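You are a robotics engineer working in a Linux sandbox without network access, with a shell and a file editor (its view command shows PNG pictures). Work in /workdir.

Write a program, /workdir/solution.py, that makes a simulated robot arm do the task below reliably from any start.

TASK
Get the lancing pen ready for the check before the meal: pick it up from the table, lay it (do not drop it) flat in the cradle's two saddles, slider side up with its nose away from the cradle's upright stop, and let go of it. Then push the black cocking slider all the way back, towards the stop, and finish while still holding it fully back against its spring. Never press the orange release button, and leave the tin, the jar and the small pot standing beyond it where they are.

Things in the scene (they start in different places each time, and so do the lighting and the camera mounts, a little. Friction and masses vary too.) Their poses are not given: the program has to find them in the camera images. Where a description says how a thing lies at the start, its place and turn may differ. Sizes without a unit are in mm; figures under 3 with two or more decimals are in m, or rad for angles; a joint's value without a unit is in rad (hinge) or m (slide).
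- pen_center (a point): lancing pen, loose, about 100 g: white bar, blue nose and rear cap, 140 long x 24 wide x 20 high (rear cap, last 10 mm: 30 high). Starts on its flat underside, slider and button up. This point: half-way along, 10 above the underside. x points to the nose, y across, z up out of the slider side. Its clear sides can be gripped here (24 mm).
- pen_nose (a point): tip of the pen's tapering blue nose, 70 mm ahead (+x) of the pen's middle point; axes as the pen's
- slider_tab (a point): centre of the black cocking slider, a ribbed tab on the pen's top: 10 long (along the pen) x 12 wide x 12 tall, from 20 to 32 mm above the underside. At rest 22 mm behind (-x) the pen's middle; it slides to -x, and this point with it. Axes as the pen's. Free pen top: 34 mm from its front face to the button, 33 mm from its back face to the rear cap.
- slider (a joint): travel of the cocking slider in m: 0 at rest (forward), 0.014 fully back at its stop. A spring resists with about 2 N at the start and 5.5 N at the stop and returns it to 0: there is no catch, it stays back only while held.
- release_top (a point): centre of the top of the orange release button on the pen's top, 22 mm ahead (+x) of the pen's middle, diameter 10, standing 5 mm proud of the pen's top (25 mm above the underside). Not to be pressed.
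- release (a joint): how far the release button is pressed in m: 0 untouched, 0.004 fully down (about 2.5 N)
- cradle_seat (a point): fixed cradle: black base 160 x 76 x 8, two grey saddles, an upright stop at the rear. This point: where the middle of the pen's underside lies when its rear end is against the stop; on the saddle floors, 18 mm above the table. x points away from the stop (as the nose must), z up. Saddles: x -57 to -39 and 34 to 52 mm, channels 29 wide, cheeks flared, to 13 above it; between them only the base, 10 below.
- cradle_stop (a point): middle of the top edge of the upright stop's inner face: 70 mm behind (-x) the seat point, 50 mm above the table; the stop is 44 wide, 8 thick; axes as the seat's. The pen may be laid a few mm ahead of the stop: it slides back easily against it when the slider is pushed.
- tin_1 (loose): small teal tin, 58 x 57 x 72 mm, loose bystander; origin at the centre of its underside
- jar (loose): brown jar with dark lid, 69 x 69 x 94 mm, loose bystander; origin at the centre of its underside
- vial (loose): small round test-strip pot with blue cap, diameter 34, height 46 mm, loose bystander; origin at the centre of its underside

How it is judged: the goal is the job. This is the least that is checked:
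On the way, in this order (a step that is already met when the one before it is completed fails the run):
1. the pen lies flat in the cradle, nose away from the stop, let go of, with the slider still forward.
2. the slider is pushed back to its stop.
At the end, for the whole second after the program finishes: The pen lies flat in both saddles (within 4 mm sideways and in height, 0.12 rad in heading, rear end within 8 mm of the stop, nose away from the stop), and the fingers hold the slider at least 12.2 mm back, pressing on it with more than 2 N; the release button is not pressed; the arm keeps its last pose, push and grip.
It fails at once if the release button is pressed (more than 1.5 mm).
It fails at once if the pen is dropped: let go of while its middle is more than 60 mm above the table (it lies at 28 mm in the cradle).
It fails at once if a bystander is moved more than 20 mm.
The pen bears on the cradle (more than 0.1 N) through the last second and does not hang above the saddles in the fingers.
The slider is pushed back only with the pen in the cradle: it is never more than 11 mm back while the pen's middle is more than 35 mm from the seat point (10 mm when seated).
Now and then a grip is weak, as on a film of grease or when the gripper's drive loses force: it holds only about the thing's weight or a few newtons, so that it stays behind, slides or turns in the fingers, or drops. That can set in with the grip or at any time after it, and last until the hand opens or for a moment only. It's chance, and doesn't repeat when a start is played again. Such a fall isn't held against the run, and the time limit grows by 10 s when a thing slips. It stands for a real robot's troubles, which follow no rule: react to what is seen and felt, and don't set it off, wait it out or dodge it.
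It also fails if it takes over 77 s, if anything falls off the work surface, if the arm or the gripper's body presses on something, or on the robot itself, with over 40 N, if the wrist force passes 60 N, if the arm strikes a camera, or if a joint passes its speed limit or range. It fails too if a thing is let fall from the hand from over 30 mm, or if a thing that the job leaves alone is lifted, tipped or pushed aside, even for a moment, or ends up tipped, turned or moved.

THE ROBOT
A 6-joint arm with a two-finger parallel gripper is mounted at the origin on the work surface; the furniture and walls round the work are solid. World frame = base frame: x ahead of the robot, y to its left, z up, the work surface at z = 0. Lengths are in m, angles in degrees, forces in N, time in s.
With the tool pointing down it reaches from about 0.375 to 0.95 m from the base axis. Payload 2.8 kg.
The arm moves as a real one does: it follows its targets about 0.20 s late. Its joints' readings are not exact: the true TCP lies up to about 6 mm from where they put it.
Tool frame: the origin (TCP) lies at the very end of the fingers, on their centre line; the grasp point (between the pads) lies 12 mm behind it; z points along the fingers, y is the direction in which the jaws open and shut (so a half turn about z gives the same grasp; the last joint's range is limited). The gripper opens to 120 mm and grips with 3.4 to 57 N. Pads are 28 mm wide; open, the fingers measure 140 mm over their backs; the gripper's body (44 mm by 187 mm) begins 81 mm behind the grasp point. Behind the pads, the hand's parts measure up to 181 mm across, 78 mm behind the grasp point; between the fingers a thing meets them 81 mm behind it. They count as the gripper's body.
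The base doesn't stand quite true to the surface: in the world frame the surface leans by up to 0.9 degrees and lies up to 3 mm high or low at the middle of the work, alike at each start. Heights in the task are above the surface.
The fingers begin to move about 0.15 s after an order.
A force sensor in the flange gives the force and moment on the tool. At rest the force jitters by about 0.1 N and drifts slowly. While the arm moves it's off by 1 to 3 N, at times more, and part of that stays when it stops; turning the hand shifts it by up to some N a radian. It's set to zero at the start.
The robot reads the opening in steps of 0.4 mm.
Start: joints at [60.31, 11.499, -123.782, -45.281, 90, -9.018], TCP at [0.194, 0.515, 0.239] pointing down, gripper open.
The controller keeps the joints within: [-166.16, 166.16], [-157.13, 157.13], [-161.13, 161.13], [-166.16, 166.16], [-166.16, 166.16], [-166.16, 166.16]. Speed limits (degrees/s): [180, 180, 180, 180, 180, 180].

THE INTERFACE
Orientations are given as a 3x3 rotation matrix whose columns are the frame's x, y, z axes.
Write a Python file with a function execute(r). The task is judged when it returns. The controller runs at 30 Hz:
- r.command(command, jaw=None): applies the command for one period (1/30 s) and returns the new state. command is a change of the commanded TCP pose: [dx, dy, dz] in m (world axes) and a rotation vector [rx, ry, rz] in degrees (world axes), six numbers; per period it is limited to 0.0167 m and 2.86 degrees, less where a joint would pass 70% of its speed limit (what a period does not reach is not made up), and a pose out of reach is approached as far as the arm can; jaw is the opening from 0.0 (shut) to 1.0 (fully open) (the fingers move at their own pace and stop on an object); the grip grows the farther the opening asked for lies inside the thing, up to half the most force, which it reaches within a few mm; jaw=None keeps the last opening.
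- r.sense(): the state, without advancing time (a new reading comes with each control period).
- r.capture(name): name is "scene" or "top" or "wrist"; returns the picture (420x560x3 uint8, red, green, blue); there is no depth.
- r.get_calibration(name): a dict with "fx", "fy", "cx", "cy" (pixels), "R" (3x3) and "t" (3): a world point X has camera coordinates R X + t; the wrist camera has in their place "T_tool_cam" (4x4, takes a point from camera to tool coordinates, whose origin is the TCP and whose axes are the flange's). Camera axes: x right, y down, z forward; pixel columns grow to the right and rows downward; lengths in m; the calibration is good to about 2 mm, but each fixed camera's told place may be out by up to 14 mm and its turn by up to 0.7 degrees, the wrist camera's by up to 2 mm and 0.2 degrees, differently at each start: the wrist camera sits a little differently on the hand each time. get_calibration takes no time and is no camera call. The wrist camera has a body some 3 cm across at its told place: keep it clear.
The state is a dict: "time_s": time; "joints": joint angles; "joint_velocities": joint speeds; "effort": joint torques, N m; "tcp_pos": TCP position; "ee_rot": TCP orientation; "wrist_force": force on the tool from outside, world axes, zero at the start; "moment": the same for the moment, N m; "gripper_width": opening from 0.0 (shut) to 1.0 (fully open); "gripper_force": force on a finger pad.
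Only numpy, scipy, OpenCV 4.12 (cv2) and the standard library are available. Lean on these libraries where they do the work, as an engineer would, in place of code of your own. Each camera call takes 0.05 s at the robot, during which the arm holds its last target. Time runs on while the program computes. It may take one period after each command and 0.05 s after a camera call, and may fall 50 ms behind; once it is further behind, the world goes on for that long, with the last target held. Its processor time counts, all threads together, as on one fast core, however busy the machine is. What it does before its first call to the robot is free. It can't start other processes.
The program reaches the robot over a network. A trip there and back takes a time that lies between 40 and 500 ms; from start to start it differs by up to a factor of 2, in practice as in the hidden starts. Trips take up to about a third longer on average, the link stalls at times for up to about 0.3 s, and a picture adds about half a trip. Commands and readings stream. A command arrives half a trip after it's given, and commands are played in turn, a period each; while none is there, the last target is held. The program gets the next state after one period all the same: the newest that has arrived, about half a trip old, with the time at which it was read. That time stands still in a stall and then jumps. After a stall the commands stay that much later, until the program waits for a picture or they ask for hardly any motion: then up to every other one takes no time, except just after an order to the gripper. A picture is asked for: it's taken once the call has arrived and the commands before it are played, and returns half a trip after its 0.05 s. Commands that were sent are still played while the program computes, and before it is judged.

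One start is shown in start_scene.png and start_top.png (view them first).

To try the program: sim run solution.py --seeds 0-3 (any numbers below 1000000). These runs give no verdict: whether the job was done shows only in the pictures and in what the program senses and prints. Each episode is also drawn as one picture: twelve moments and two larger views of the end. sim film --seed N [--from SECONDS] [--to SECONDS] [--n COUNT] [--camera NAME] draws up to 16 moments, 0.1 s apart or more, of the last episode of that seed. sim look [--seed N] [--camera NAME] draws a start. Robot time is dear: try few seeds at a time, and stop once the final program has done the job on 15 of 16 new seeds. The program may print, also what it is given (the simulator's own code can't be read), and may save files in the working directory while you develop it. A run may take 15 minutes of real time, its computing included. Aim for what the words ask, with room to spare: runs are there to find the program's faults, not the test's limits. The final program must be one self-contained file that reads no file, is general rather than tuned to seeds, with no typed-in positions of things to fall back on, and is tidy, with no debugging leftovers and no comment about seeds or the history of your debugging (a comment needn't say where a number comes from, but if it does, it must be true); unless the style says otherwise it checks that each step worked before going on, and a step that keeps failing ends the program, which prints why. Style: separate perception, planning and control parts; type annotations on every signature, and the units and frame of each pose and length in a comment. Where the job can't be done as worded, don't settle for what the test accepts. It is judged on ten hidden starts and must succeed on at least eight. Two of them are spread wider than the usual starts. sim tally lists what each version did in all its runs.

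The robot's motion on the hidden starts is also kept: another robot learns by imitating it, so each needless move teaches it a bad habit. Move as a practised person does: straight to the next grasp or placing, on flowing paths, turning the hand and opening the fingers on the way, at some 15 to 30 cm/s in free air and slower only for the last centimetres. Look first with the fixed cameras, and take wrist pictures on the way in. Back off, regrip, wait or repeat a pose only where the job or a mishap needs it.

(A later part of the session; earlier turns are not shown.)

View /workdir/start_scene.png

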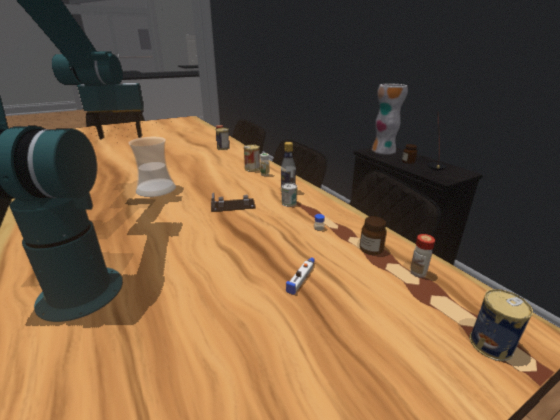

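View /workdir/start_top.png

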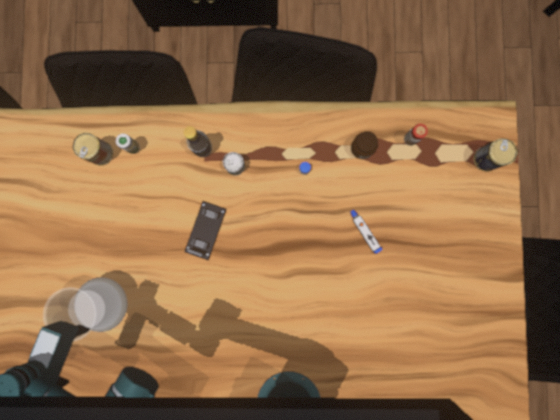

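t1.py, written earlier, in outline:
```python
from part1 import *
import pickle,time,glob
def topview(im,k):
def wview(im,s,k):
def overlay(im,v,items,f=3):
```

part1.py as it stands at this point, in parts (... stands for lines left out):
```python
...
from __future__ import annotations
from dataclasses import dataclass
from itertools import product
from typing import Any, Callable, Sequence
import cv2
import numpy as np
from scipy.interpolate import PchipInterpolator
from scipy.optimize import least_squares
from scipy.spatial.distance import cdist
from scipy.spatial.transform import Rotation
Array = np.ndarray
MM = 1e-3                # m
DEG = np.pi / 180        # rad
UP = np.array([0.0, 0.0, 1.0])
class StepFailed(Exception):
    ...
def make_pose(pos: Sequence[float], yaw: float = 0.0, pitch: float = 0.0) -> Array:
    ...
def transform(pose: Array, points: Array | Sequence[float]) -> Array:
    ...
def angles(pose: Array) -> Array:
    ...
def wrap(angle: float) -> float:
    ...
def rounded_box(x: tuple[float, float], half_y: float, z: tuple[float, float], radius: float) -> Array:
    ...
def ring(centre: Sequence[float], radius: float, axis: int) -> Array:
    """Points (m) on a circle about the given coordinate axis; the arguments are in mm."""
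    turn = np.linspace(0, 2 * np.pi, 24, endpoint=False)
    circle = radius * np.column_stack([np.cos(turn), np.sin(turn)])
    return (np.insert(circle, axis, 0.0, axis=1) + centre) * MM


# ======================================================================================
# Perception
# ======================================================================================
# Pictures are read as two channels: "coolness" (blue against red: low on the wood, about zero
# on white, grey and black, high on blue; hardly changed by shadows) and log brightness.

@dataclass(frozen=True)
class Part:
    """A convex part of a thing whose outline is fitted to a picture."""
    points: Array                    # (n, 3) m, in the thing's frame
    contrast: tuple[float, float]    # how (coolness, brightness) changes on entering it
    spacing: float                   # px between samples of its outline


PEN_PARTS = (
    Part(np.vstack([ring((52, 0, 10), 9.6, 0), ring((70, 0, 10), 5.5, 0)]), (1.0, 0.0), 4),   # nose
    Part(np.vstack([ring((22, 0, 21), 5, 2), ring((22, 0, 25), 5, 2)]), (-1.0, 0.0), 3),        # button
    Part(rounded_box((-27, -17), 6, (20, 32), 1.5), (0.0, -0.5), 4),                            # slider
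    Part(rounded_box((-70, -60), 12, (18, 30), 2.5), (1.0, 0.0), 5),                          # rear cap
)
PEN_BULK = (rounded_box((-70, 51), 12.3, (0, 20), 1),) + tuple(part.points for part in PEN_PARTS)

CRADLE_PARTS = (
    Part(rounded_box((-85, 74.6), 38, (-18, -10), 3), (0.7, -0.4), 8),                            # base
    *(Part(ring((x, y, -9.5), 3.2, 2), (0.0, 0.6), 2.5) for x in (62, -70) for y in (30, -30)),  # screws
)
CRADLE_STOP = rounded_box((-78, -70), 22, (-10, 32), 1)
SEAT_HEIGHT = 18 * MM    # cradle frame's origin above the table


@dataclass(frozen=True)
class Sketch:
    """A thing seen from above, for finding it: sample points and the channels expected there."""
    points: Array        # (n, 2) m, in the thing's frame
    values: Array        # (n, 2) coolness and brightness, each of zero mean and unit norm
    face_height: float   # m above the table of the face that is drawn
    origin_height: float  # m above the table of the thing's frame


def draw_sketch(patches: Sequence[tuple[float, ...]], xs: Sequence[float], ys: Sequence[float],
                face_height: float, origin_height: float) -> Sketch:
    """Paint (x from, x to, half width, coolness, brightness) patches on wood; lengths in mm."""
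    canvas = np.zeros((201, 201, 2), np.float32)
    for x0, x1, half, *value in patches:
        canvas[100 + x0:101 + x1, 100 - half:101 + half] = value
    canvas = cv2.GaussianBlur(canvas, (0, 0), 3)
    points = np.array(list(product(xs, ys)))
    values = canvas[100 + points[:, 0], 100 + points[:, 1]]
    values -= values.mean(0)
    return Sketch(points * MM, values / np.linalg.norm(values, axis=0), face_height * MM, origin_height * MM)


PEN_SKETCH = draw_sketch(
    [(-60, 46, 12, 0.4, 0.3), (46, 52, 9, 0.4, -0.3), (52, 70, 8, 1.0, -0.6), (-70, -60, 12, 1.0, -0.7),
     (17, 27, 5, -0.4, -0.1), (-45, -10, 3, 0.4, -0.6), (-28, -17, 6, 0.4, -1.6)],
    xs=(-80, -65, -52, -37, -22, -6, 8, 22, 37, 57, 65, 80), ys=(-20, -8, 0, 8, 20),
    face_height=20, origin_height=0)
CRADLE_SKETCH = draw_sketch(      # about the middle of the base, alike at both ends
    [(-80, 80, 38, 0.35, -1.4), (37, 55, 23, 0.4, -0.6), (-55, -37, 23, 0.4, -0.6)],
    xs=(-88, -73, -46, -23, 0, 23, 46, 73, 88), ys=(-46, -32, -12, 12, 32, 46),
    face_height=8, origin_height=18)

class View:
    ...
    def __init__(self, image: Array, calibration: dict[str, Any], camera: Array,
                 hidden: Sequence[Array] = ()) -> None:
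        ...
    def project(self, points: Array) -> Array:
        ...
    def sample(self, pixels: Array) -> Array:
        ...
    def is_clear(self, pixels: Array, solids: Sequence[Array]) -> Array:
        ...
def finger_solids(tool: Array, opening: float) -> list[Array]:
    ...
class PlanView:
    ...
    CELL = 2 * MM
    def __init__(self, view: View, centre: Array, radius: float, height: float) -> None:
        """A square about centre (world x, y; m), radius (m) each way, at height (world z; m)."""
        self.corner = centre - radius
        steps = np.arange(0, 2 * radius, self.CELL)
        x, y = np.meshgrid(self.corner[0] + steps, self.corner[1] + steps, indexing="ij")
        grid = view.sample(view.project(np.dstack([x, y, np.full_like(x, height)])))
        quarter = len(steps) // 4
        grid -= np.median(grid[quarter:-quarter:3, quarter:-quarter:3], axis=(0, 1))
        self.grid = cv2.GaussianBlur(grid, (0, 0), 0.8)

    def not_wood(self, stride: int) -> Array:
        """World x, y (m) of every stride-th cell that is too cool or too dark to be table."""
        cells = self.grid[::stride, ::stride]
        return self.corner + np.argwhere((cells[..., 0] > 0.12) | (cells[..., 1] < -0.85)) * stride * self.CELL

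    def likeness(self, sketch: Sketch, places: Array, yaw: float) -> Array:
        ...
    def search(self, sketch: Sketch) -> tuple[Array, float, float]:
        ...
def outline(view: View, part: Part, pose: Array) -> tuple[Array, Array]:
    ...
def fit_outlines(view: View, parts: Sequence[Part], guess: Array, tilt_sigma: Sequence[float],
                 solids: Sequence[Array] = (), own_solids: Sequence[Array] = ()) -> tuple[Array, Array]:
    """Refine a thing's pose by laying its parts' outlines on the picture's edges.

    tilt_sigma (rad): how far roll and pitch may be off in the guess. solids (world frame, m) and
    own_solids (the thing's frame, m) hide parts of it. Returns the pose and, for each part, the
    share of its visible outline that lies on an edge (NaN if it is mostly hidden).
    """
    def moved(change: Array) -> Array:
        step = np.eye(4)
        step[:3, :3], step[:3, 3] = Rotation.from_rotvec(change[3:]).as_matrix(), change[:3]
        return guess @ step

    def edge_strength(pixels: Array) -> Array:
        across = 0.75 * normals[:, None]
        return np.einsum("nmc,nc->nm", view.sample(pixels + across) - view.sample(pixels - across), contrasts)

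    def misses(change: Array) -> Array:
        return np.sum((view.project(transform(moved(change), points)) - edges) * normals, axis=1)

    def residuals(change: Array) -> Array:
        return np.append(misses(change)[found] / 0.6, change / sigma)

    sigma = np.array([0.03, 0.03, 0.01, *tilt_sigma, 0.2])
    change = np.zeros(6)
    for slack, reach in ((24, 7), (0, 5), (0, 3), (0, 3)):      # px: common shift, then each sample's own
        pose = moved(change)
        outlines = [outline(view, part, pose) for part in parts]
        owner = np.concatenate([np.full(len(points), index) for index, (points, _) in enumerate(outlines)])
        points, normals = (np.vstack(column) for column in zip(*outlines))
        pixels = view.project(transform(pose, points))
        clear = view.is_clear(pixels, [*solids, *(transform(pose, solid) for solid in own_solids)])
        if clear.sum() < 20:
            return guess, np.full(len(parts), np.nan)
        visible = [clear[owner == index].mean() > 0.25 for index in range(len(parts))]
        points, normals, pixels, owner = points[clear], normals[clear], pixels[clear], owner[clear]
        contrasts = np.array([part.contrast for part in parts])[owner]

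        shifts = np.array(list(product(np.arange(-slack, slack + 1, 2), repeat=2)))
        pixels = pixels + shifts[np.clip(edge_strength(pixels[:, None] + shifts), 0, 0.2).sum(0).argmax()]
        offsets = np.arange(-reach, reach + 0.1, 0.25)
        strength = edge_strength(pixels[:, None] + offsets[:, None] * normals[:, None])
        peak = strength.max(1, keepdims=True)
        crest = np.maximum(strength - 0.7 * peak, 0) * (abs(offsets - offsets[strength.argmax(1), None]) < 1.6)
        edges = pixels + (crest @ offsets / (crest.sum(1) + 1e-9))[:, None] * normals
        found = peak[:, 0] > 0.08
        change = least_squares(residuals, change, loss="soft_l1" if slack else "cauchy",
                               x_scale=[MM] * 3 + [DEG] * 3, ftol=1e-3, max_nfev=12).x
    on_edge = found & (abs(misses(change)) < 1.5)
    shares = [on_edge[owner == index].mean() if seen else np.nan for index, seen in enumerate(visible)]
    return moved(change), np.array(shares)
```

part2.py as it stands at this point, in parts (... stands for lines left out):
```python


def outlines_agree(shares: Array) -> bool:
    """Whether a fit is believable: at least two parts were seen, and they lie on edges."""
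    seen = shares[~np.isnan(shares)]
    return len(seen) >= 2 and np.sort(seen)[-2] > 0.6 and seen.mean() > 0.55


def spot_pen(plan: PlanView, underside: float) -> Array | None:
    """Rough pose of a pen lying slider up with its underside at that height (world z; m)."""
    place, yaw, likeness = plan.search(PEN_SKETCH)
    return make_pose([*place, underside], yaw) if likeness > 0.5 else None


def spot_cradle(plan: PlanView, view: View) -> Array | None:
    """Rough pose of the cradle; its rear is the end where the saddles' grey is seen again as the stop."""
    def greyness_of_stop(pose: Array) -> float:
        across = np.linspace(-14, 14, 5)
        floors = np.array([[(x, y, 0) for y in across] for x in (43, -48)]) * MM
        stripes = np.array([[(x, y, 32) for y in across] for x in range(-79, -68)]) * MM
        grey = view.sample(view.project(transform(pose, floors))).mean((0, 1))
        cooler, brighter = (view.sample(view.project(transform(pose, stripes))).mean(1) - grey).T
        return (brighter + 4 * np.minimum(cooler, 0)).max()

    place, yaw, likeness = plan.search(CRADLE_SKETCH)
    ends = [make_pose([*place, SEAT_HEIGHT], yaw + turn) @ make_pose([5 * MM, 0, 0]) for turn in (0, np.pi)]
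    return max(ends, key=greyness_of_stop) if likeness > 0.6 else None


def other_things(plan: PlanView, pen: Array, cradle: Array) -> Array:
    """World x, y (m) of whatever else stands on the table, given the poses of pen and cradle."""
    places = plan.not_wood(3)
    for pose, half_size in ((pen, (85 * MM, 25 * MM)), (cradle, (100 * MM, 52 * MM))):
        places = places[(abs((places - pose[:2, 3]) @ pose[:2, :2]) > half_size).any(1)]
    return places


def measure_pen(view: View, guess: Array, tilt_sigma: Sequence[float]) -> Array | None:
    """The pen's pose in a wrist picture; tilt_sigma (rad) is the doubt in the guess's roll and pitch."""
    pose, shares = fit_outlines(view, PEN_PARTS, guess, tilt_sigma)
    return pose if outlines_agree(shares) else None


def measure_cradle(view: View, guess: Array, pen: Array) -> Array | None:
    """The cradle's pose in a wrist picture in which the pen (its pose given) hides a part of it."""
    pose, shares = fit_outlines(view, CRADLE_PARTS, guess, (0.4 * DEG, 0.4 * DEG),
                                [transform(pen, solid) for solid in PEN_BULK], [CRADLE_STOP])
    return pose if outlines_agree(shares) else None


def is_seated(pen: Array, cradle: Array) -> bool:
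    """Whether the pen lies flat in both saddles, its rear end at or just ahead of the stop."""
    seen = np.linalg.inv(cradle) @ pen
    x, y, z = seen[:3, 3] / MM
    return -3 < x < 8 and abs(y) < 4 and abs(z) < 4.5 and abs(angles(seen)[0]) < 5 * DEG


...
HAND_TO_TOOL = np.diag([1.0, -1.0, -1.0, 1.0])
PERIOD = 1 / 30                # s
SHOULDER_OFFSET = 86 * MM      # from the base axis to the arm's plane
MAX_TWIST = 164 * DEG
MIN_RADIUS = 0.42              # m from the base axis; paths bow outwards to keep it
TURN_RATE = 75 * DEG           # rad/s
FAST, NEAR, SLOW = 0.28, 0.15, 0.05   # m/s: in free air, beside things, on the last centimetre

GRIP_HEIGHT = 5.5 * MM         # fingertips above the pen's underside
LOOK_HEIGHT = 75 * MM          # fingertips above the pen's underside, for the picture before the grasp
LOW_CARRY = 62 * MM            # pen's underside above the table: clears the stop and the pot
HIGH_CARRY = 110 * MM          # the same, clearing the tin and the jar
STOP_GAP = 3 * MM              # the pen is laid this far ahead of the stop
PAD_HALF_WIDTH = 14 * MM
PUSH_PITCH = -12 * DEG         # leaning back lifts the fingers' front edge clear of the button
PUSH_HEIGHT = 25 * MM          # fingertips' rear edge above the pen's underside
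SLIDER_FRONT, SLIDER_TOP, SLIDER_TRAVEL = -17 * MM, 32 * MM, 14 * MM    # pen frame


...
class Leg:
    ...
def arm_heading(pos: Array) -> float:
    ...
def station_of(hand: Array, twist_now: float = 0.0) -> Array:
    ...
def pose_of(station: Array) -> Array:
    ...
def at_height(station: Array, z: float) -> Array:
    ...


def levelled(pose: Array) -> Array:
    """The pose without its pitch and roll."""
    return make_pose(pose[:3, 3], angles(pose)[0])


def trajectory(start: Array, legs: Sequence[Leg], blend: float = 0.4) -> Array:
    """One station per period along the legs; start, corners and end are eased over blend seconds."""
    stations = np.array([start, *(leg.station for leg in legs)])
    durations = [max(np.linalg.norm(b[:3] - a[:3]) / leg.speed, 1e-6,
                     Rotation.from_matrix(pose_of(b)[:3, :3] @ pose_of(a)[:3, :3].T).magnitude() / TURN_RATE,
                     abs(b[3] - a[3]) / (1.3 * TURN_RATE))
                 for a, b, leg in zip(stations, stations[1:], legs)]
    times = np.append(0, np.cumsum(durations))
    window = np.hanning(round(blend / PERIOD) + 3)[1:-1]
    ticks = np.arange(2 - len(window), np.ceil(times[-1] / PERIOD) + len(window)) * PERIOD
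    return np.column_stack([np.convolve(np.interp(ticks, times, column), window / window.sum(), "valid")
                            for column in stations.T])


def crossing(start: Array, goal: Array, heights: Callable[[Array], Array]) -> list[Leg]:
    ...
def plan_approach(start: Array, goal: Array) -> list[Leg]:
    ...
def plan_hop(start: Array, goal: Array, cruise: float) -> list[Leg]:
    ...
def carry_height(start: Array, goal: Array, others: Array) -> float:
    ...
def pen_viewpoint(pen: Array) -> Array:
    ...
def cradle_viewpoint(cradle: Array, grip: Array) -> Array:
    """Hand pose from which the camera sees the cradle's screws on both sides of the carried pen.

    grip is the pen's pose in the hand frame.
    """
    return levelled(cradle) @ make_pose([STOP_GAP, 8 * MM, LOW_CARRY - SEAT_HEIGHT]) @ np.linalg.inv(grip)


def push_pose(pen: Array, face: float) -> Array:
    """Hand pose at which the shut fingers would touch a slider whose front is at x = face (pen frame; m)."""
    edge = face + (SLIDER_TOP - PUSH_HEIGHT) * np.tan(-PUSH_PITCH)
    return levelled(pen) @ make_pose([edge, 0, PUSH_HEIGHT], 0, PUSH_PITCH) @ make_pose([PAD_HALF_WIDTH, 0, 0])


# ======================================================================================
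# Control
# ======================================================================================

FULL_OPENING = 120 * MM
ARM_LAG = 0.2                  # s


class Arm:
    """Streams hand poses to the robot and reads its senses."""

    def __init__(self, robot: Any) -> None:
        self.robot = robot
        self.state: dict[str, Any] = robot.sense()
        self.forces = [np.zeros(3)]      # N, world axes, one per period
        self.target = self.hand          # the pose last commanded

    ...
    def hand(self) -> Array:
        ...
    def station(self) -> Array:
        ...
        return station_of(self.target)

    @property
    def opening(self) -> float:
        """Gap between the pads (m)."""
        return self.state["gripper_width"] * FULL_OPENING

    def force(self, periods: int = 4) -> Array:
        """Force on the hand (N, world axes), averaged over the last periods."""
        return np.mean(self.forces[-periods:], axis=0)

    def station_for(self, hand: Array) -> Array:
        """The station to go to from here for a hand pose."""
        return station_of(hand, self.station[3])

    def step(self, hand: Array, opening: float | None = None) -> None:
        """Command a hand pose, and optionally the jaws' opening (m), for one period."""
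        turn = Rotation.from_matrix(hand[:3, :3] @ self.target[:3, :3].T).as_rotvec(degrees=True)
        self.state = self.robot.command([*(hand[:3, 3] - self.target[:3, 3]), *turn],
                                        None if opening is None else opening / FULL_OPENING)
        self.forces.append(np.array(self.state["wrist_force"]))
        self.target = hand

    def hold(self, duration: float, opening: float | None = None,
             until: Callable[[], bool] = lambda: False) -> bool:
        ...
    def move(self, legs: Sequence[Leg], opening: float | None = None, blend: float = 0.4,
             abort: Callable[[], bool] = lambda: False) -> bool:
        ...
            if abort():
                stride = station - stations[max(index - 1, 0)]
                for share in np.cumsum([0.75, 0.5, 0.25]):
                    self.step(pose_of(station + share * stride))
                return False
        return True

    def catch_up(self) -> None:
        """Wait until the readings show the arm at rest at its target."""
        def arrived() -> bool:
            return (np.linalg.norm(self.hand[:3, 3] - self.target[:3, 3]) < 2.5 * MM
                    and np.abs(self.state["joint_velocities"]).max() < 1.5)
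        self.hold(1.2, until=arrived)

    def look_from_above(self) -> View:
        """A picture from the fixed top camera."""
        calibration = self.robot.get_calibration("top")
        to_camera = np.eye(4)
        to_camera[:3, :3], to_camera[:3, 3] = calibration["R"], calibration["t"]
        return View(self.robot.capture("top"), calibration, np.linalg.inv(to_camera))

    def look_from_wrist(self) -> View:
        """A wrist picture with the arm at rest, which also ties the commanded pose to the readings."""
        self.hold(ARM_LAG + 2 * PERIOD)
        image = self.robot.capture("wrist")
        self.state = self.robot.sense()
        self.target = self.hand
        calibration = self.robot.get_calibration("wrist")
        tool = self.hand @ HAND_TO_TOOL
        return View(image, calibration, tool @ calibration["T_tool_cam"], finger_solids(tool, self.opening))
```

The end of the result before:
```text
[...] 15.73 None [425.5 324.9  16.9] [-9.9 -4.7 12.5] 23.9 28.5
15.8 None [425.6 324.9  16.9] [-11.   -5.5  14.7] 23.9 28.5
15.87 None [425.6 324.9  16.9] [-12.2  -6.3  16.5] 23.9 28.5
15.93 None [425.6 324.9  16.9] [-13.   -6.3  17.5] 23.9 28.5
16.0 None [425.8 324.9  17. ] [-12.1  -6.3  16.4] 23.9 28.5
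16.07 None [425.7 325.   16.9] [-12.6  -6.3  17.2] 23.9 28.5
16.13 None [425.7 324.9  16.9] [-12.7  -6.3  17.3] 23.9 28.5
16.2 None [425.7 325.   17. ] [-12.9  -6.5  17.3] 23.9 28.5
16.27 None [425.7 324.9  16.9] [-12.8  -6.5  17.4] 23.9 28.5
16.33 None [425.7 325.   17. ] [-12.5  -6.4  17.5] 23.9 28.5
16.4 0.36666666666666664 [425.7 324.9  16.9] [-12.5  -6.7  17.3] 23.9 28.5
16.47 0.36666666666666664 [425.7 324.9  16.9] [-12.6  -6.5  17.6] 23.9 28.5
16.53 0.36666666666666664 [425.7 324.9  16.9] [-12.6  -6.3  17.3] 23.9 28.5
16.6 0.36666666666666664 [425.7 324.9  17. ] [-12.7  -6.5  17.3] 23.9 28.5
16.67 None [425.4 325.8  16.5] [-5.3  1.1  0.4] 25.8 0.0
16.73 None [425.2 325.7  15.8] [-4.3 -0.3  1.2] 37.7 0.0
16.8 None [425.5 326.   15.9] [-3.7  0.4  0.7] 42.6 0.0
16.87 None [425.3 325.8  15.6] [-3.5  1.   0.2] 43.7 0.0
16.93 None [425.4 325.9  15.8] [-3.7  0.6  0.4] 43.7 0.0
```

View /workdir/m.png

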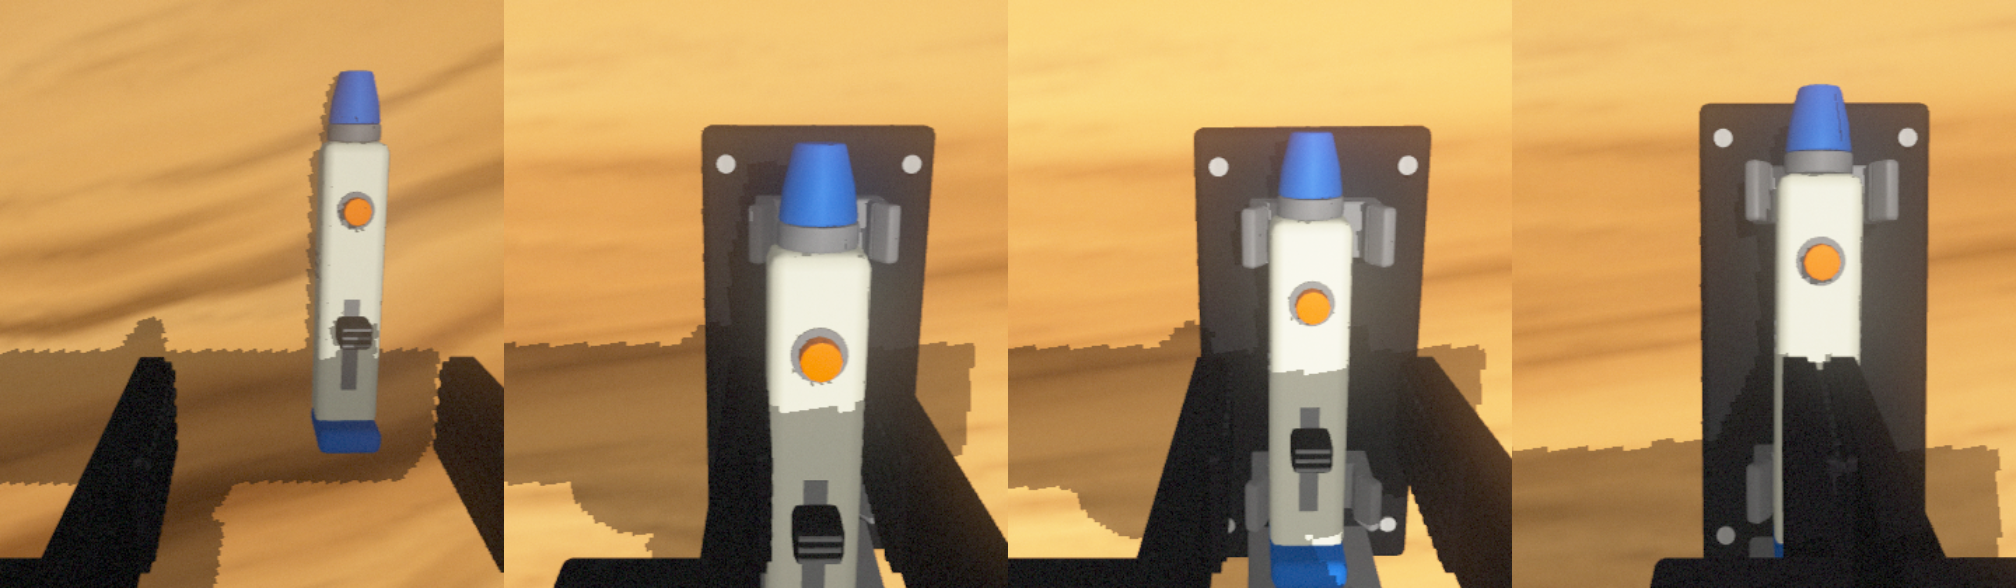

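```bash
cd /workdir; python3 - <<'E'
s=open('part1.py').read()
s=s.replace("""        quarter = len(steps) // 4
        grid -= np.median(grid[quarter:-quarter:3, quarter:-quarter:3], axis=(0, 1))
""","""        quarter = len(steps) // 4
        middle = grid[quarter:-quarter:3, quarter:-quarter:3]
        grid -= np.float32([np.percentile(middle[..., 0], 30), np.percentile(middle[..., 1], 65)])
""").replace("(cells[..., 0] > 0.12) | (cells[..., 1] < -0.85)","(cells[..., 0] > 0.14) | (cells[..., 1] < -0.9)")
s=s.replace("rounded_box((-85, 74.6), 38,","rounded_box((-85, 74.6), 37.8,")
s=s.replace("((24, 7), (0, 5)","((30, 7), (0, 5)").replace("np.arange(-slack, slack + 1, 2)","np.arange(-slack, slack + 1, 2.5)")
open('part1.py','w').write(s)
s=open('part2.py').read()
a=s.index("def outlines_agree");b=s.index("def spot_pen")
s=s[:a]+'''def measure(view: View, parts: Sequence[Part], guesses: Sequence[Array], tilt_sigma: Sequence[float],
            solids: Sequence[Array] = (), own_solids: Sequence[Array] = ()) -> Array | None:
    """The first fit from the guessed poses in which two or more parts lie on edges (see fit_outlines)."""
    for guess in guesses:
        pose, shares = fit_outlines(view, parts, guess, tilt_sigma, solids, own_solids)
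        seen = np.sort(shares[~np.isnan(shares)])
        if len(seen) >= 2 and seen[-2] > 0.6 and seen.mean() > 0.55:
            return pose
    return None


'''+s[b:]
a=s.index("def spot_pen");b=s.index("def spot_cradle")
s=s[:a]+'''def spot_pen(plan: PlanView) -> Array | None:
    """Rough pose of the pen, lying slider up on the table."""
    place, yaw, likeness = plan.search(PEN_SKETCH)
    return make_pose([*place, 0], yaw) if likeness > 0.55 else None


'''+s[b:]
a=s.index("def measure_pen");b=s.index("def is_seated")
s=s[:a]+'''def measure_lying_pen(view: View, near: Array, heights: Sequence[float]) -> Array | None:
    """The pen's pose in a wrist picture, sought round near (world x, y; m) at each of the heights (world z; m)."""
    for height in heights:
        place, yaw, _ = PlanView(view, near, 0.15, height + PEN_TOP).search(PEN_SKETCH)
        pen = measure(view, PEN_PARTS, [make_pose([*place, height], yaw)], (0.7 * DEG, 0.7 * DEG))
        if pen is not None:
            return pen
    return None


def measure_expected_pen(view: View, expected: Array, pitch_sigma: float) -> Array | None:
    """The pen's pose in a wrist picture, if it is about as expected; pitch_sigma in rad."""
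    guesses = [expected @ make_pose([0, 0, z * MM], 0, pitch * DEG) for z, pitch in ((0, 0), (-8, 0), (0, 12), (0, -12))]
    return measure(view, PEN_PARTS, guesses, (1 * DEG, pitch_sigma))


def measure_cradle(view: View, expected: Array, pen: Array) -> Array | None:
    """The cradle's pose in a wrist picture in which the pen (its pose given) hides a part of it."""
    guesses = [expected @ make_pose([0, 0, z * MM], yaw * DEG) for z, yaw in ((0, 0), (0, 3), (0, -3), (8, 0), (-8, 0))]
    return measure(view, CRADLE_PARTS, guesses, (0.4 * DEG, 0.4 * DEG),
                   [transform(pen, solid) for solid in PEN_BULK], [CRADLE_STOP])


'''+s[b:]
s=s.replace("LOW_CARRY = 62","LOW_CARRY = 65").replace("STOP_GAP = 3 * MM              #","STOP_GAP = 3.5 * MM            #")
s=s.replace("make_pose([STOP_GAP, 8 * MM,","make_pose([2 * STOP_GAP, 8 * MM,")
s=s.replace("blend: float = 0.4) -> Array","blend: float) -> Array")
s=s.replace("ARM_LAG = 0.2                  # s","SETTLING = 0.4                 # s from the last command of a move until the arm is at rest")
s=s.replace("self.hold(ARM_LAG + 2 * PERIOD)","self.hold(SETTLING)")
s=s.replace("self.forces = [np.zeros(3)]      # N, world axes, one per period","self.history = [self.state]      # one state per period")
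s=s.replace("""        self.forces.append(np.array(self.state["wrist_force"]))""","        self.history.append(self.state)")
a=s.index("    def force(self");b=s.index("    def station_for")
s=s[:a]+'''    def force(self) -> Array:
        """Force on the hand (N, world axes), averaged over the last three periods."""
        return np.mean([state["wrist_force"] for state in self.history[-3:]], axis=0)

    def force_at(self, pos: Array, since: int) -> Array:
        """The force (N, world axes) read as the hand passed pos (world; m), after that period of the history."""
        states = sorted(self.history[since:], key=lambda state: np.linalg.norm(state["tcp_pos"] - pos))
        return np.median([state["wrist_force"] for state in states[:5]], axis=0)

'''+s[b:]
a=s.index("    def catch_up");b=s.index("    def look_from_above")
s=s[:a]+'''    def creep(self, direction: Array, speed: float, limit: float, until: Callable[[], bool]) -> bool:
        """Edge along a unit direction (world) at speed (m/s), at most limit (m); returns whether until was met."""
        for _ in range(round(limit / speed / PERIOD)):
            if until():
                return True
            self.step(make_pose(direction * speed * PERIOD) @ self.target)
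        return until()

'''+s[b:]
open('part2.py','w').write(s)
s=open('part1.py').read()
s=s.replace("""    face_height: float   # m above the table of the face that is drawn
    origin_height: float  # m above the table of the thing's frame
""","").replace("""ys: Sequence[float],
                face_height: float, origin_height: float) -> Sketch""","ys: Sequence[float]) -> Sketch").replace(", face_height * MM, origin_height * MM)",")")
s=s.replace(",\n    face_height=20, origin_height=0)",")").replace(",\n    face_height=8, origin_height=18)",")")
s=s.replace("for part in PEN_PARTS)\n","for part in PEN_PARTS)\nPEN_TOP = 20 * MM        # above its underside\nPEN_WIDTH = 24 * MM\n")
open('part1.py','w').write(s)
E
cat > part3.py <<'E'


# ======================================================================================
# The job
# ======================================================================================

LOOK_OPENING, CLEAR_OPENING, GRIP_OPENING = 70 * MM, 46 * MM, 15 * MM   # between the pads
TOUCH_FORCE = 3.5      # N: the pen bears on the saddles
BUMP_FORCE = 12.0      # N: the hand has met something unexpected
STOP_FORCE = 8.0       # N: more than the slider's spring can give
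ATTEMPTS = 4


class Mishap(Exception):
    """The pen is not where it should be, and the hand is empty: it has to be found again."""


class Job:
    """The steps of the task, and what is known of the scene (all poses in the world frame)."""

    def __init__(self, arm: Arm) -> None:
        self.arm = arm
        view = arm.look_from_above()
        plan = self.plan_of_table(view)
        pen, cradle = spot_pen(plan), spot_cradle(plan, view)
        if pen is None or cradle is None:
            raise StepFailed(f"the top camera does not show the {'pen' if pen is None else 'cradle'}")
        self.pen, self.cradle = pen, cradle
        self.others = other_things(plan, pen, cradle)
        self.free_spot = pen       # where the pen can be put down

    @staticmethod
    def plan_of_table(view: View) -> PlanView:
        """The part of the table in front of the arm, from a top picture."""
        return PlanView(view, np.array([0.55, 0.0]), 0.45, 14 * MM)

    @property
    def table(self) -> float:
        """World z (m) of the table."""
        return self.free_spot[2, 3]

    def pen_gone(self) -> bool:
        """Whether the jaws have shut farther than the pen would let them."""
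        return self.arm.opening < PEN_WIDTH - 3 * MM

    def run(self) -> None:
        """Seat the pen, recovering from mishaps, then cock it."""
        self.approach_pen()
        for attempt in range(1, ATTEMPTS + 1):
            try:
                if not is_seated(self.pen, self.cradle):
                    self.lay(self.carry(self.grasp()))
                break
            except Mishap as mishap:
                if attempt == ATTEMPTS:
                    raise StepFailed(f"{mishap}, on the last of {ATTEMPTS} attempts") from mishap
                print(f"Mishap: {mishap}; looking for the pen again.")
                self.find_pen_again()
        self.push_slider()

    def approach_pen(self) -> None:
        """Go over the pen and measure it; the top camera's error found there also corrects the cradle."""
        arm = self.arm
        arm.move(plan_approach(arm.station, arm.station_for(pen_viewpoint(self.pen))), LOOK_OPENING, blend=0.6)
        for _ in range(2):
            pen = measure_lying_pen(arm.look_from_wrist(), self.pen[:2, 3], [0.0])
            if pen is not None:
                self.cradle = make_pose(pen[:3, 3] - self.pen[:3, 3]) @ self.cradle
                self.pen = self.free_spot = pen
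                return
            arm.move([Leg(at_height(arm.station, arm.station[2] + 40 * MM), NEAR)])
        raise StepFailed("the wrist camera does not show the pen where the top camera did")

    def grasp(self) -> Array:
        """Take the pen by its middle; returns its pose in the hand frame.

        Where the last joint cannot quite turn to the pen, the shutting jaws turn the pen the rest.
        """
        arm = self.arm
        goal = arm.station_for(levelled(self.pen) @ make_pose([0, 0, GRIP_HEIGHT]))
        rest = arm.force()
        legs = [Leg(at_height(goal, goal[2] + 28 * MM), NEAR), Leg(goal, 1.6 * SLOW)]
        if not arm.move(legs, CLEAR_OPENING, abort=lambda: (arm.force() - rest)[2] > BUMP_FORCE):
            raise Mishap("the fingers met something on the way down to the pen")
        arm.hold(0.13)
        arm.hold(2.0, GRIP_OPENING, until=lambda: self.pen_gone() or (
            arm.opening < PEN_WIDTH + 1.5 * MM and arm.state["gripper_force"] > 2))
        if abs(arm.opening - PEN_WIDTH) > 3 * MM:
            raise Mishap(f"the jaws shut to {arm.opening / MM:.0f} mm, not on the pen's sides")
        x, _, z = transform(np.linalg.inv(arm.hand), self.pen[:3, 3])
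        return make_pose([x, 0, z])

    def carry(self, grip: Array) -> Array:
        """Bring the pen over the cradle and measure both; takes and returns its pose in the hand frame."""
        arm = self.arm
        goal = arm.station_for(cradle_viewpoint(self.cradle, grip))
        cruise = goal[2] + carry_height(arm.station, goal, self.others) - LOW_CARRY
        if arm.move(plan_hop(arm.station, goal, cruise), blend=0.5, abort=self.pen_gone):
            view = arm.look_from_wrist()
        if self.pen_gone():
            raise Mishap("the pen slipped out of the fingers")
        pen = measure_expected_pen(view, arm.hand @ grip, 2 * DEG)
        if pen is None or not can_be_laid(np.linalg.inv(arm.hand) @ pen):
            self.put_back()
            raise Mishap("the pen shifted in the fingers and was put back")
        cradle = measure_cradle(view, self.cradle, pen)
        if cradle is None:
            self.put_back()
            raise Mishap("the wrist camera did not show the cradle, so the pen was put back")
        self.pen, self.cradle = pen, cradle
        return np.linalg.inv(arm.hand) @ pen

    def put_back(self) -> None:
        """Lower the pen to the table in a light grip, in which it can swing level as it lands."""
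        arm = self.arm
        goal = arm.station_for(levelled(self.free_spot) @ make_pose([0, 0, GRIP_HEIGHT]))
        above = at_height(goal, goal[2] + LOW_CARRY)
        if arm.move(plan_hop(arm.station, above, goal[2] + HIGH_CARRY), abort=self.pen_gone):
            arm.move([Leg(goal, SLOW)], arm.opening - 0.8 * MM)
            arm.hold(SETTLING)

    def lay(self, grip: Array) -> None:
        """Lower the pen (grip: its pose in the hand frame) until it bears on the saddles, let go, and check."""
        arm = self.arm
        rest = arm.force()

        def landed() -> bool:
            return (arm.force() - rest)[2] > TOUCH_FORCE or self.pen_gone()

        seat = levelled(self.cradle) @ make_pose([STOP_GAP, 0, 0])
        over, goal = (arm.station_for(seat @ make_pose(offset) @ np.linalg.inv(grip))
                      for offset in ([2 * MM, 0, 22 * MM], [0, 0, 1.5 * MM]))
        if arm.move([Leg(over, 2 * SLOW), Leg(goal, SLOW)], abort=landed):
            arm.creep(-UP, 3 * MM, 6 * MM, until=landed)
        height = (arm.hand @ grip)[2, 3] - seat[2, 3]
        if height > 20 * MM and not self.pen_gone():
            arm.move([Leg(at_height(arm.station, self.table + HIGH_CARRY), NEAR)])
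            self.put_back()
            raise Mishap("the pen met something above the saddles and was put back")

        arm.hold(0.2, CLEAR_OPENING)
        arm.move([Leg(arm.station_for(seat @ make_pose([0, 0, CHECK_HEIGHT])), NEAR)])
        pen = measure_expected_pen(arm.look_from_wrist(), seat, 0.7 * DEG)
        self.pen = seat if pen is None else pen
        if pen is None or not is_seated(pen, self.cradle):
            raise Mishap("the pen does not lie flat in the saddles")

    def find_pen_again(self) -> None:
        """With the hand empty, find the pen: in the top picture, or else round where it was last held."""
        arm = self.arm
        held = [state["tcp_pos"] for state in arm.history if state["gripper_width"] * FULL_OPENING > PEN_WIDTH - MM]
        arm.hold(0.2, CLEAR_OPENING)
        rough = spot_pen(self.plan_of_table(arm.look_from_above()))
        if rough is None:
            rough = make_pose(held[-1], angles(arm.target)[0])
        rough[2, 3] = self.table
        for extra_height in (20 * MM, 80 * MM, 20 * MM):
            goal = arm.station_for(make_pose(extra_height * UP) @ pen_viewpoint(rough))
            arm.move(plan_hop(arm.station, goal, goal[2]), blend=0.5)
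            arm.hold(0.1, LOOK_OPENING)
            view = arm.look_from_wrist()
            pen = measure_lying_pen(view, rough[:2, 3], [self.table, self.cradle[2, 3], self.cradle[2, 3] + 12 * MM])
            if pen is None and np.linalg.norm(rough[:2, 3] - self.cradle[:2, 3]) < 0.1:
                pen = measure_expected_pen(view, self.cradle, 5 * DEG)
            if pen is not None:
                self.pen = rough = pen
                if np.linalg.norm(pen[:2, 3] - goal[:2]) < 50 * MM:
                    return
        raise StepFailed("the pen is not to be seen lying slider up")

    def push_slider(self) -> None:
        """Push the slider back with the shut fingers until it is felt at its stop, and stay there."""
        arm = self.arm
        ahead = levelled(self.pen)[:3, 0]
        gap = (self.pen[:3, 3] - self.cradle[:3, 3]) @ ahead       # m the pen slides before it meets the stop
        start = push_pose(self.pen, SLIDER_FRONT + 7 * MM)
        end = push_pose(self.pen, SLIDER_FRONT - gap - SLIDER_TRAVEL)
        since = len(arm.history)

        def push() -> float:
            return (arm.force() - arm.force_at(start[:3, 3], since)) @ ahead

        first = arm.station_for(start)
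        arm.move([Leg(at_height(first, first[2] + 13 * MM), NEAR), Leg(first, SLOW),
                  Leg(arm.station_for(end), 0.6 * SLOW)], 0.0, blend=0.3)
        for _ in range(2):
            arm.creep(-ahead, 3 * MM, 6 * MM, until=lambda: push() > STOP_FORCE)
            arm.hold(0.7)
            short = (arm.hand[:3, 3] - end[:3, 3]) @ ahead
            if abs(short) > 6 * MM:
                break
            if push() > STOP_FORCE - 0.5:
                print(f"Holding the slider at its stop with {push():.1f} N.")
                return
        raise StepFailed(f"the slider's stop was not felt where it should be ({push():.1f} N, {short / MM:+.0f} mm)")


def execute(r: Any) -> None:
    """Do the task with the robot r."""
    try:
        Job(Arm(r)).run()
    except StepFailed as failure:
        print(f"Stopped: {failure}.")
E
python3 - <<'E'
s=open('/workdir/part2.py').read()
s=s.replace("def push_pose(",'''def can_be_laid(grip: Array) -> bool:
    """Whether, with the pen at this pose in the hand frame, the fingers still hold it and fit between the saddles."""
    x, _, z = grip[:3, 3] / MM
    return abs(x) < 13 and -17 < z < 4 and abs(angles(grip)[1]) < 18 * DEG


def push_pose(''')
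s=s.replace("LOW_CARRY = 65","CHECK_HEIGHT = 44 * MM         # the same, for the picture of the pen in the cradle\nLOW_CARRY = 65")
open('/workdir/part2.py','w').write(s)
E
cat > dbg.py <<'E'

np.set_printoptions(precision=1,suppress=True,linewidth=200)
_D=lambda p:np.r_[p[:3,3]*1e3,angles(p)/DEG]
_f=fit_outlines
def fit_outlines(view,parts,guess,*a,**k):
    p,s=_f(view,parts,guess,*a,**k);print('  fit','pen' if parts is PEN_PARTS else 'cradle',_D(p),'vs guess',_D(np.linalg.inv(guess)@p),np.round(s*100));return p,s
def _w(n):
    f=getattr(Job,n)
    def g(self,*a):
        o=f(self,*a);print(n,round(self.arm.state['time_s'],1),'' if o is None else _D(o),'pen in cradle',_D(np.linalg.inv(self.cradle)@self.pen) if n=='lay' else '');
        if n=='carry':self.arm.job=self;self.grip=o
        return o
    setattr(Job,n,g)
for n in('approach_pen','grasp','carry','lay','find_pen_again','put_back','push_slider'):_w(n)
_c=Arm.creep
def _cr(self,d,*a,**k):
    p0=self.target[:3,3].copy();o=_c(self,d,*a,**k);print('  creep',o,'cmd',round((self.target[:3,3]-p0)@d*1e3,1),'hand-p0',(self.hand[:3,3]-p0)*1e3,round((self.hand[:3,3]-p0)@d*1e3,1));return o
Arm.creep=_cr
E
cat > mk.sh <<'E'
cat part1.py part2.py part3.py > solution.py; cat solution.py dbg.py rec.py > dev.py
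E
sh mk.sh; sim run dev.py --seeds 14,9,22 || sim run dev.py --seeds 14
```

```text
seed 14: ran (19.48 s, 0.23 s of it while the program computed)
  peaks (forces smoothed over 0.04 s; joint_speed as a share of its limit): {'wrist_N': 13.95, 'joint_speed': 0.4}
  printed:
      fit pen [ 430.  -266.9   -9.3 -172.1   -0.1   -0. ] vs guess [ 0.  -0.1 -9.3 -0.6 -0.1 -0. ] [100. 100.  96. 100.]
    approach_pen 5.1  pen in cradle 
    grasp 7.0 [ 0.4  0.  -5.6  0.   0.   0. ] pen in cradle 
      fit pen [587.3 266.3  56.3  18.8   0.2  -2.2] vs guess [-0.6 -1.3  0.7  0.4  0.2 -2.2] [ 65. 100.  59.  nan]
      fit cradle [591.  254.2  14.2  17.2   0.6  -0.1] vs guess [ 6.1 -6.3  5.5 -1.3  0.6 -0.1] [100. 100. 100.  nan  nan]
    carry 11.2 [-0.3 -1.3 -4.9  0.4  0.2 -2.2] pen in cradle 
      creep True cmd 2.7 hand-p0 [ 0.5  0.4 -1. ] 1.0
      fit pen [595.5 255.6  14.5  16.8   0.4  -1.5] vs guess [ 1.2 -0.   0.2 -0.4  0.4 -1.5] [ 71. 100.  79.  94.]
    lay 14.8  pen in cradle [ 4.7 -0.   0.3 -0.4 -0.2 -1.3]
      creep True cmd 2.6 hand-p0 [1.1 0.2 0.3] -1.1
    Holding the slider at its stop with 13.4 N.
    push_slider 18.0  pen in cradle 
    /workdir/d/r_8049574333.pkl
seed 9: ran (16.73 s, 0.27 s of it while the program computed)
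  peaks (forces smoothed over 0.04 s; joint_speed as a share of its limit): {'wrist_N': 10.61, 'joint_speed': 0.39}
  printed:
      fit pen [619.4 -62.7  -7.9  64.2   0.3  -0.1] vs guess [-2.9 -0.1 -7.9 -1.3  0.3 -0.1] [100.  95.  78. 100.]
    approach_pen 4.3  pen in cradle 
    grasp 6.1 [ 0.1  0.  -5.4  0.   0.   0. ] pen in cradle 
      fit pen [564.6 135.9  58.2  33.3  -2.1  -1.2] vs guess [ 1.4 -1.4  0.8  0.3 -2.  -1.1] [75. 82. 73. nan]
      fit cradle [559.8 125.5  13.6  33.4   0.2   0. ] vs guess [-1.  -0.1  3.4  0.4  0.2  0. ] [100. 100. 100.  nan  nan]
    carry 9.0 [ 1.5 -1.4 -4.6  0.3 -2.  -1.1] pen in cradle 
      creep True cmd 2.2 hand-p0 [ 0.4  0.2 -0.9] 0.9
      fit pen [563.1 127.4  13.4  33.1   0.2  -0.3] vs guess [ 0.3 -0.2 -0.2 -0.3  0.2 -0.3] [93. 85. 69. 97.]
    lay 12.3  pen in cradle [ 3.8 -0.2 -0.2 -0.3 -0.  -0.3]
      creep True cmd 2.3 hand-p0 [0.3 0.1 1.4] -0.3
    Holding the slider at its stop with 11.1 N.
    push_slider 15.3  pen in cradle 
    /workdir/d/r_8048497064.pkl
seed 22: ran (15.71 s, 0.43 s of it while the program computed)
  peaks (forces smoothed over 0.04 s; joint_speed as a share of its limit): {'wrist_N': 9.59, 'joint_speed': 0.41}
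  printed:
      fit pen [475.  -20.1  -7.7  39.3   0.   -0.4] vs guess [-2.5 -0.7 -7.7 -0.7  0.  -0.4] [ 97. 100.  74. 100.]
    approach_pen 4.1  pen in cradle 
    grasp 5.8 [-0.1  0.  -5.5  0.   0.   0. ] pen in cradle 
      fit pen [564.3 146.   57.5  27.5  -1.8  -1.5] vs guess [ 1.  -1.1  0.4  0.6 -1.8 -1.5] [60. 76. 61. nan]
      fit cradle [559.7 136.1  11.8  27.    0.1  -0. ] vs guess [-1.  -0.1  1.4  0.   0.1 -0. ] [100. 100. 100.  nan  nan]
    carry 8.1 [ 0.9 -1.1 -5.1  0.6 -1.8 -1.5] pen in cradle 
      creep True cmd 2.2 hand-p0 [ 1.   0.4 -0.5] 0.5
      fit pen [564.1 137.7  12.4  26.5   0.4  -1.3] vs guess [ 1.2 -0.6  0.6 -0.5  0.4 -1.3] [ 73. 100.  59. 100.]
    lay 11.5  pen in cradle [ 4.7 -0.6  0.6 -0.5  0.3 -1.3]
      creep True cmd 1.4 hand-p0 [1.  0.5 1.2] -1.1
    Holding the slider at its stop with 9.9 N.
    push_slider 14.3  pen in cradle 
    /workdir/d/r_8047236367.pkl
seed 9 drawn, picture: /workdir/pics/film_6_9.png
seed 14 drawn, picture: /workdir/pics/film_6_14.png
seed 22 drawn, picture: /workdir/pics/film_6_22.png
3 run
```

View /workdir/pics/film_6_14.png

```bash
cd /workdir; cat > t4.py <<'E'
import solution as S,pickle,glob,sys
from solution import *
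from t1 import overlay,desc
import t1
def wv(p,k):
    s=p[2];T=np.eye(4);T[:3,:3]=s['ee_rot'];T[:3,3]=s['tcp_pos'];return View(p[1],k,T@k['T_tool_cam'],finger_solids(T,s['gripper_width']*.12)),T@HAND_TO_TOOL
def load(files):
  data=[]
  for f in files:
    c,pics,log=pickle.load(open(f,'rb'));k=c['wrist']
    if len(pics)<4 or any(p[0]=='top' for p in pics[1:]):continue
    v,h=wv(pics[1],k);p=measure_lying_pen(v,h[:2,3],[0]);data.append(('lie',v,p,pics[1][1],h))
    v,h=wv(pics[2],k);p=measure_expected_pen(v,h@make_pose([0,0,-.005]),2*DEG);data.append(('hand',v,p,pics[2][1],h))
    v,h=wv(pics[3],k);p=measure_expected_pen(v,h@make_pose([0,0,-.044]),.7*DEG);data.append(('seat',v,p,pics[3][1],h))
  return data
if __name__=='__main__':
  data=load(sorted(glob.glob('d/r_*.pkl')))
  out=[overlay(d[3],d[1],[(PEN_PARTS,d[2])],4)[330:,1080:1480] for d in data if d[0]=='hand']
  cv2.imwrite('z.png',np.hstack(out[:4]))
E
python3 t4.py
```

View /workdir/z.png

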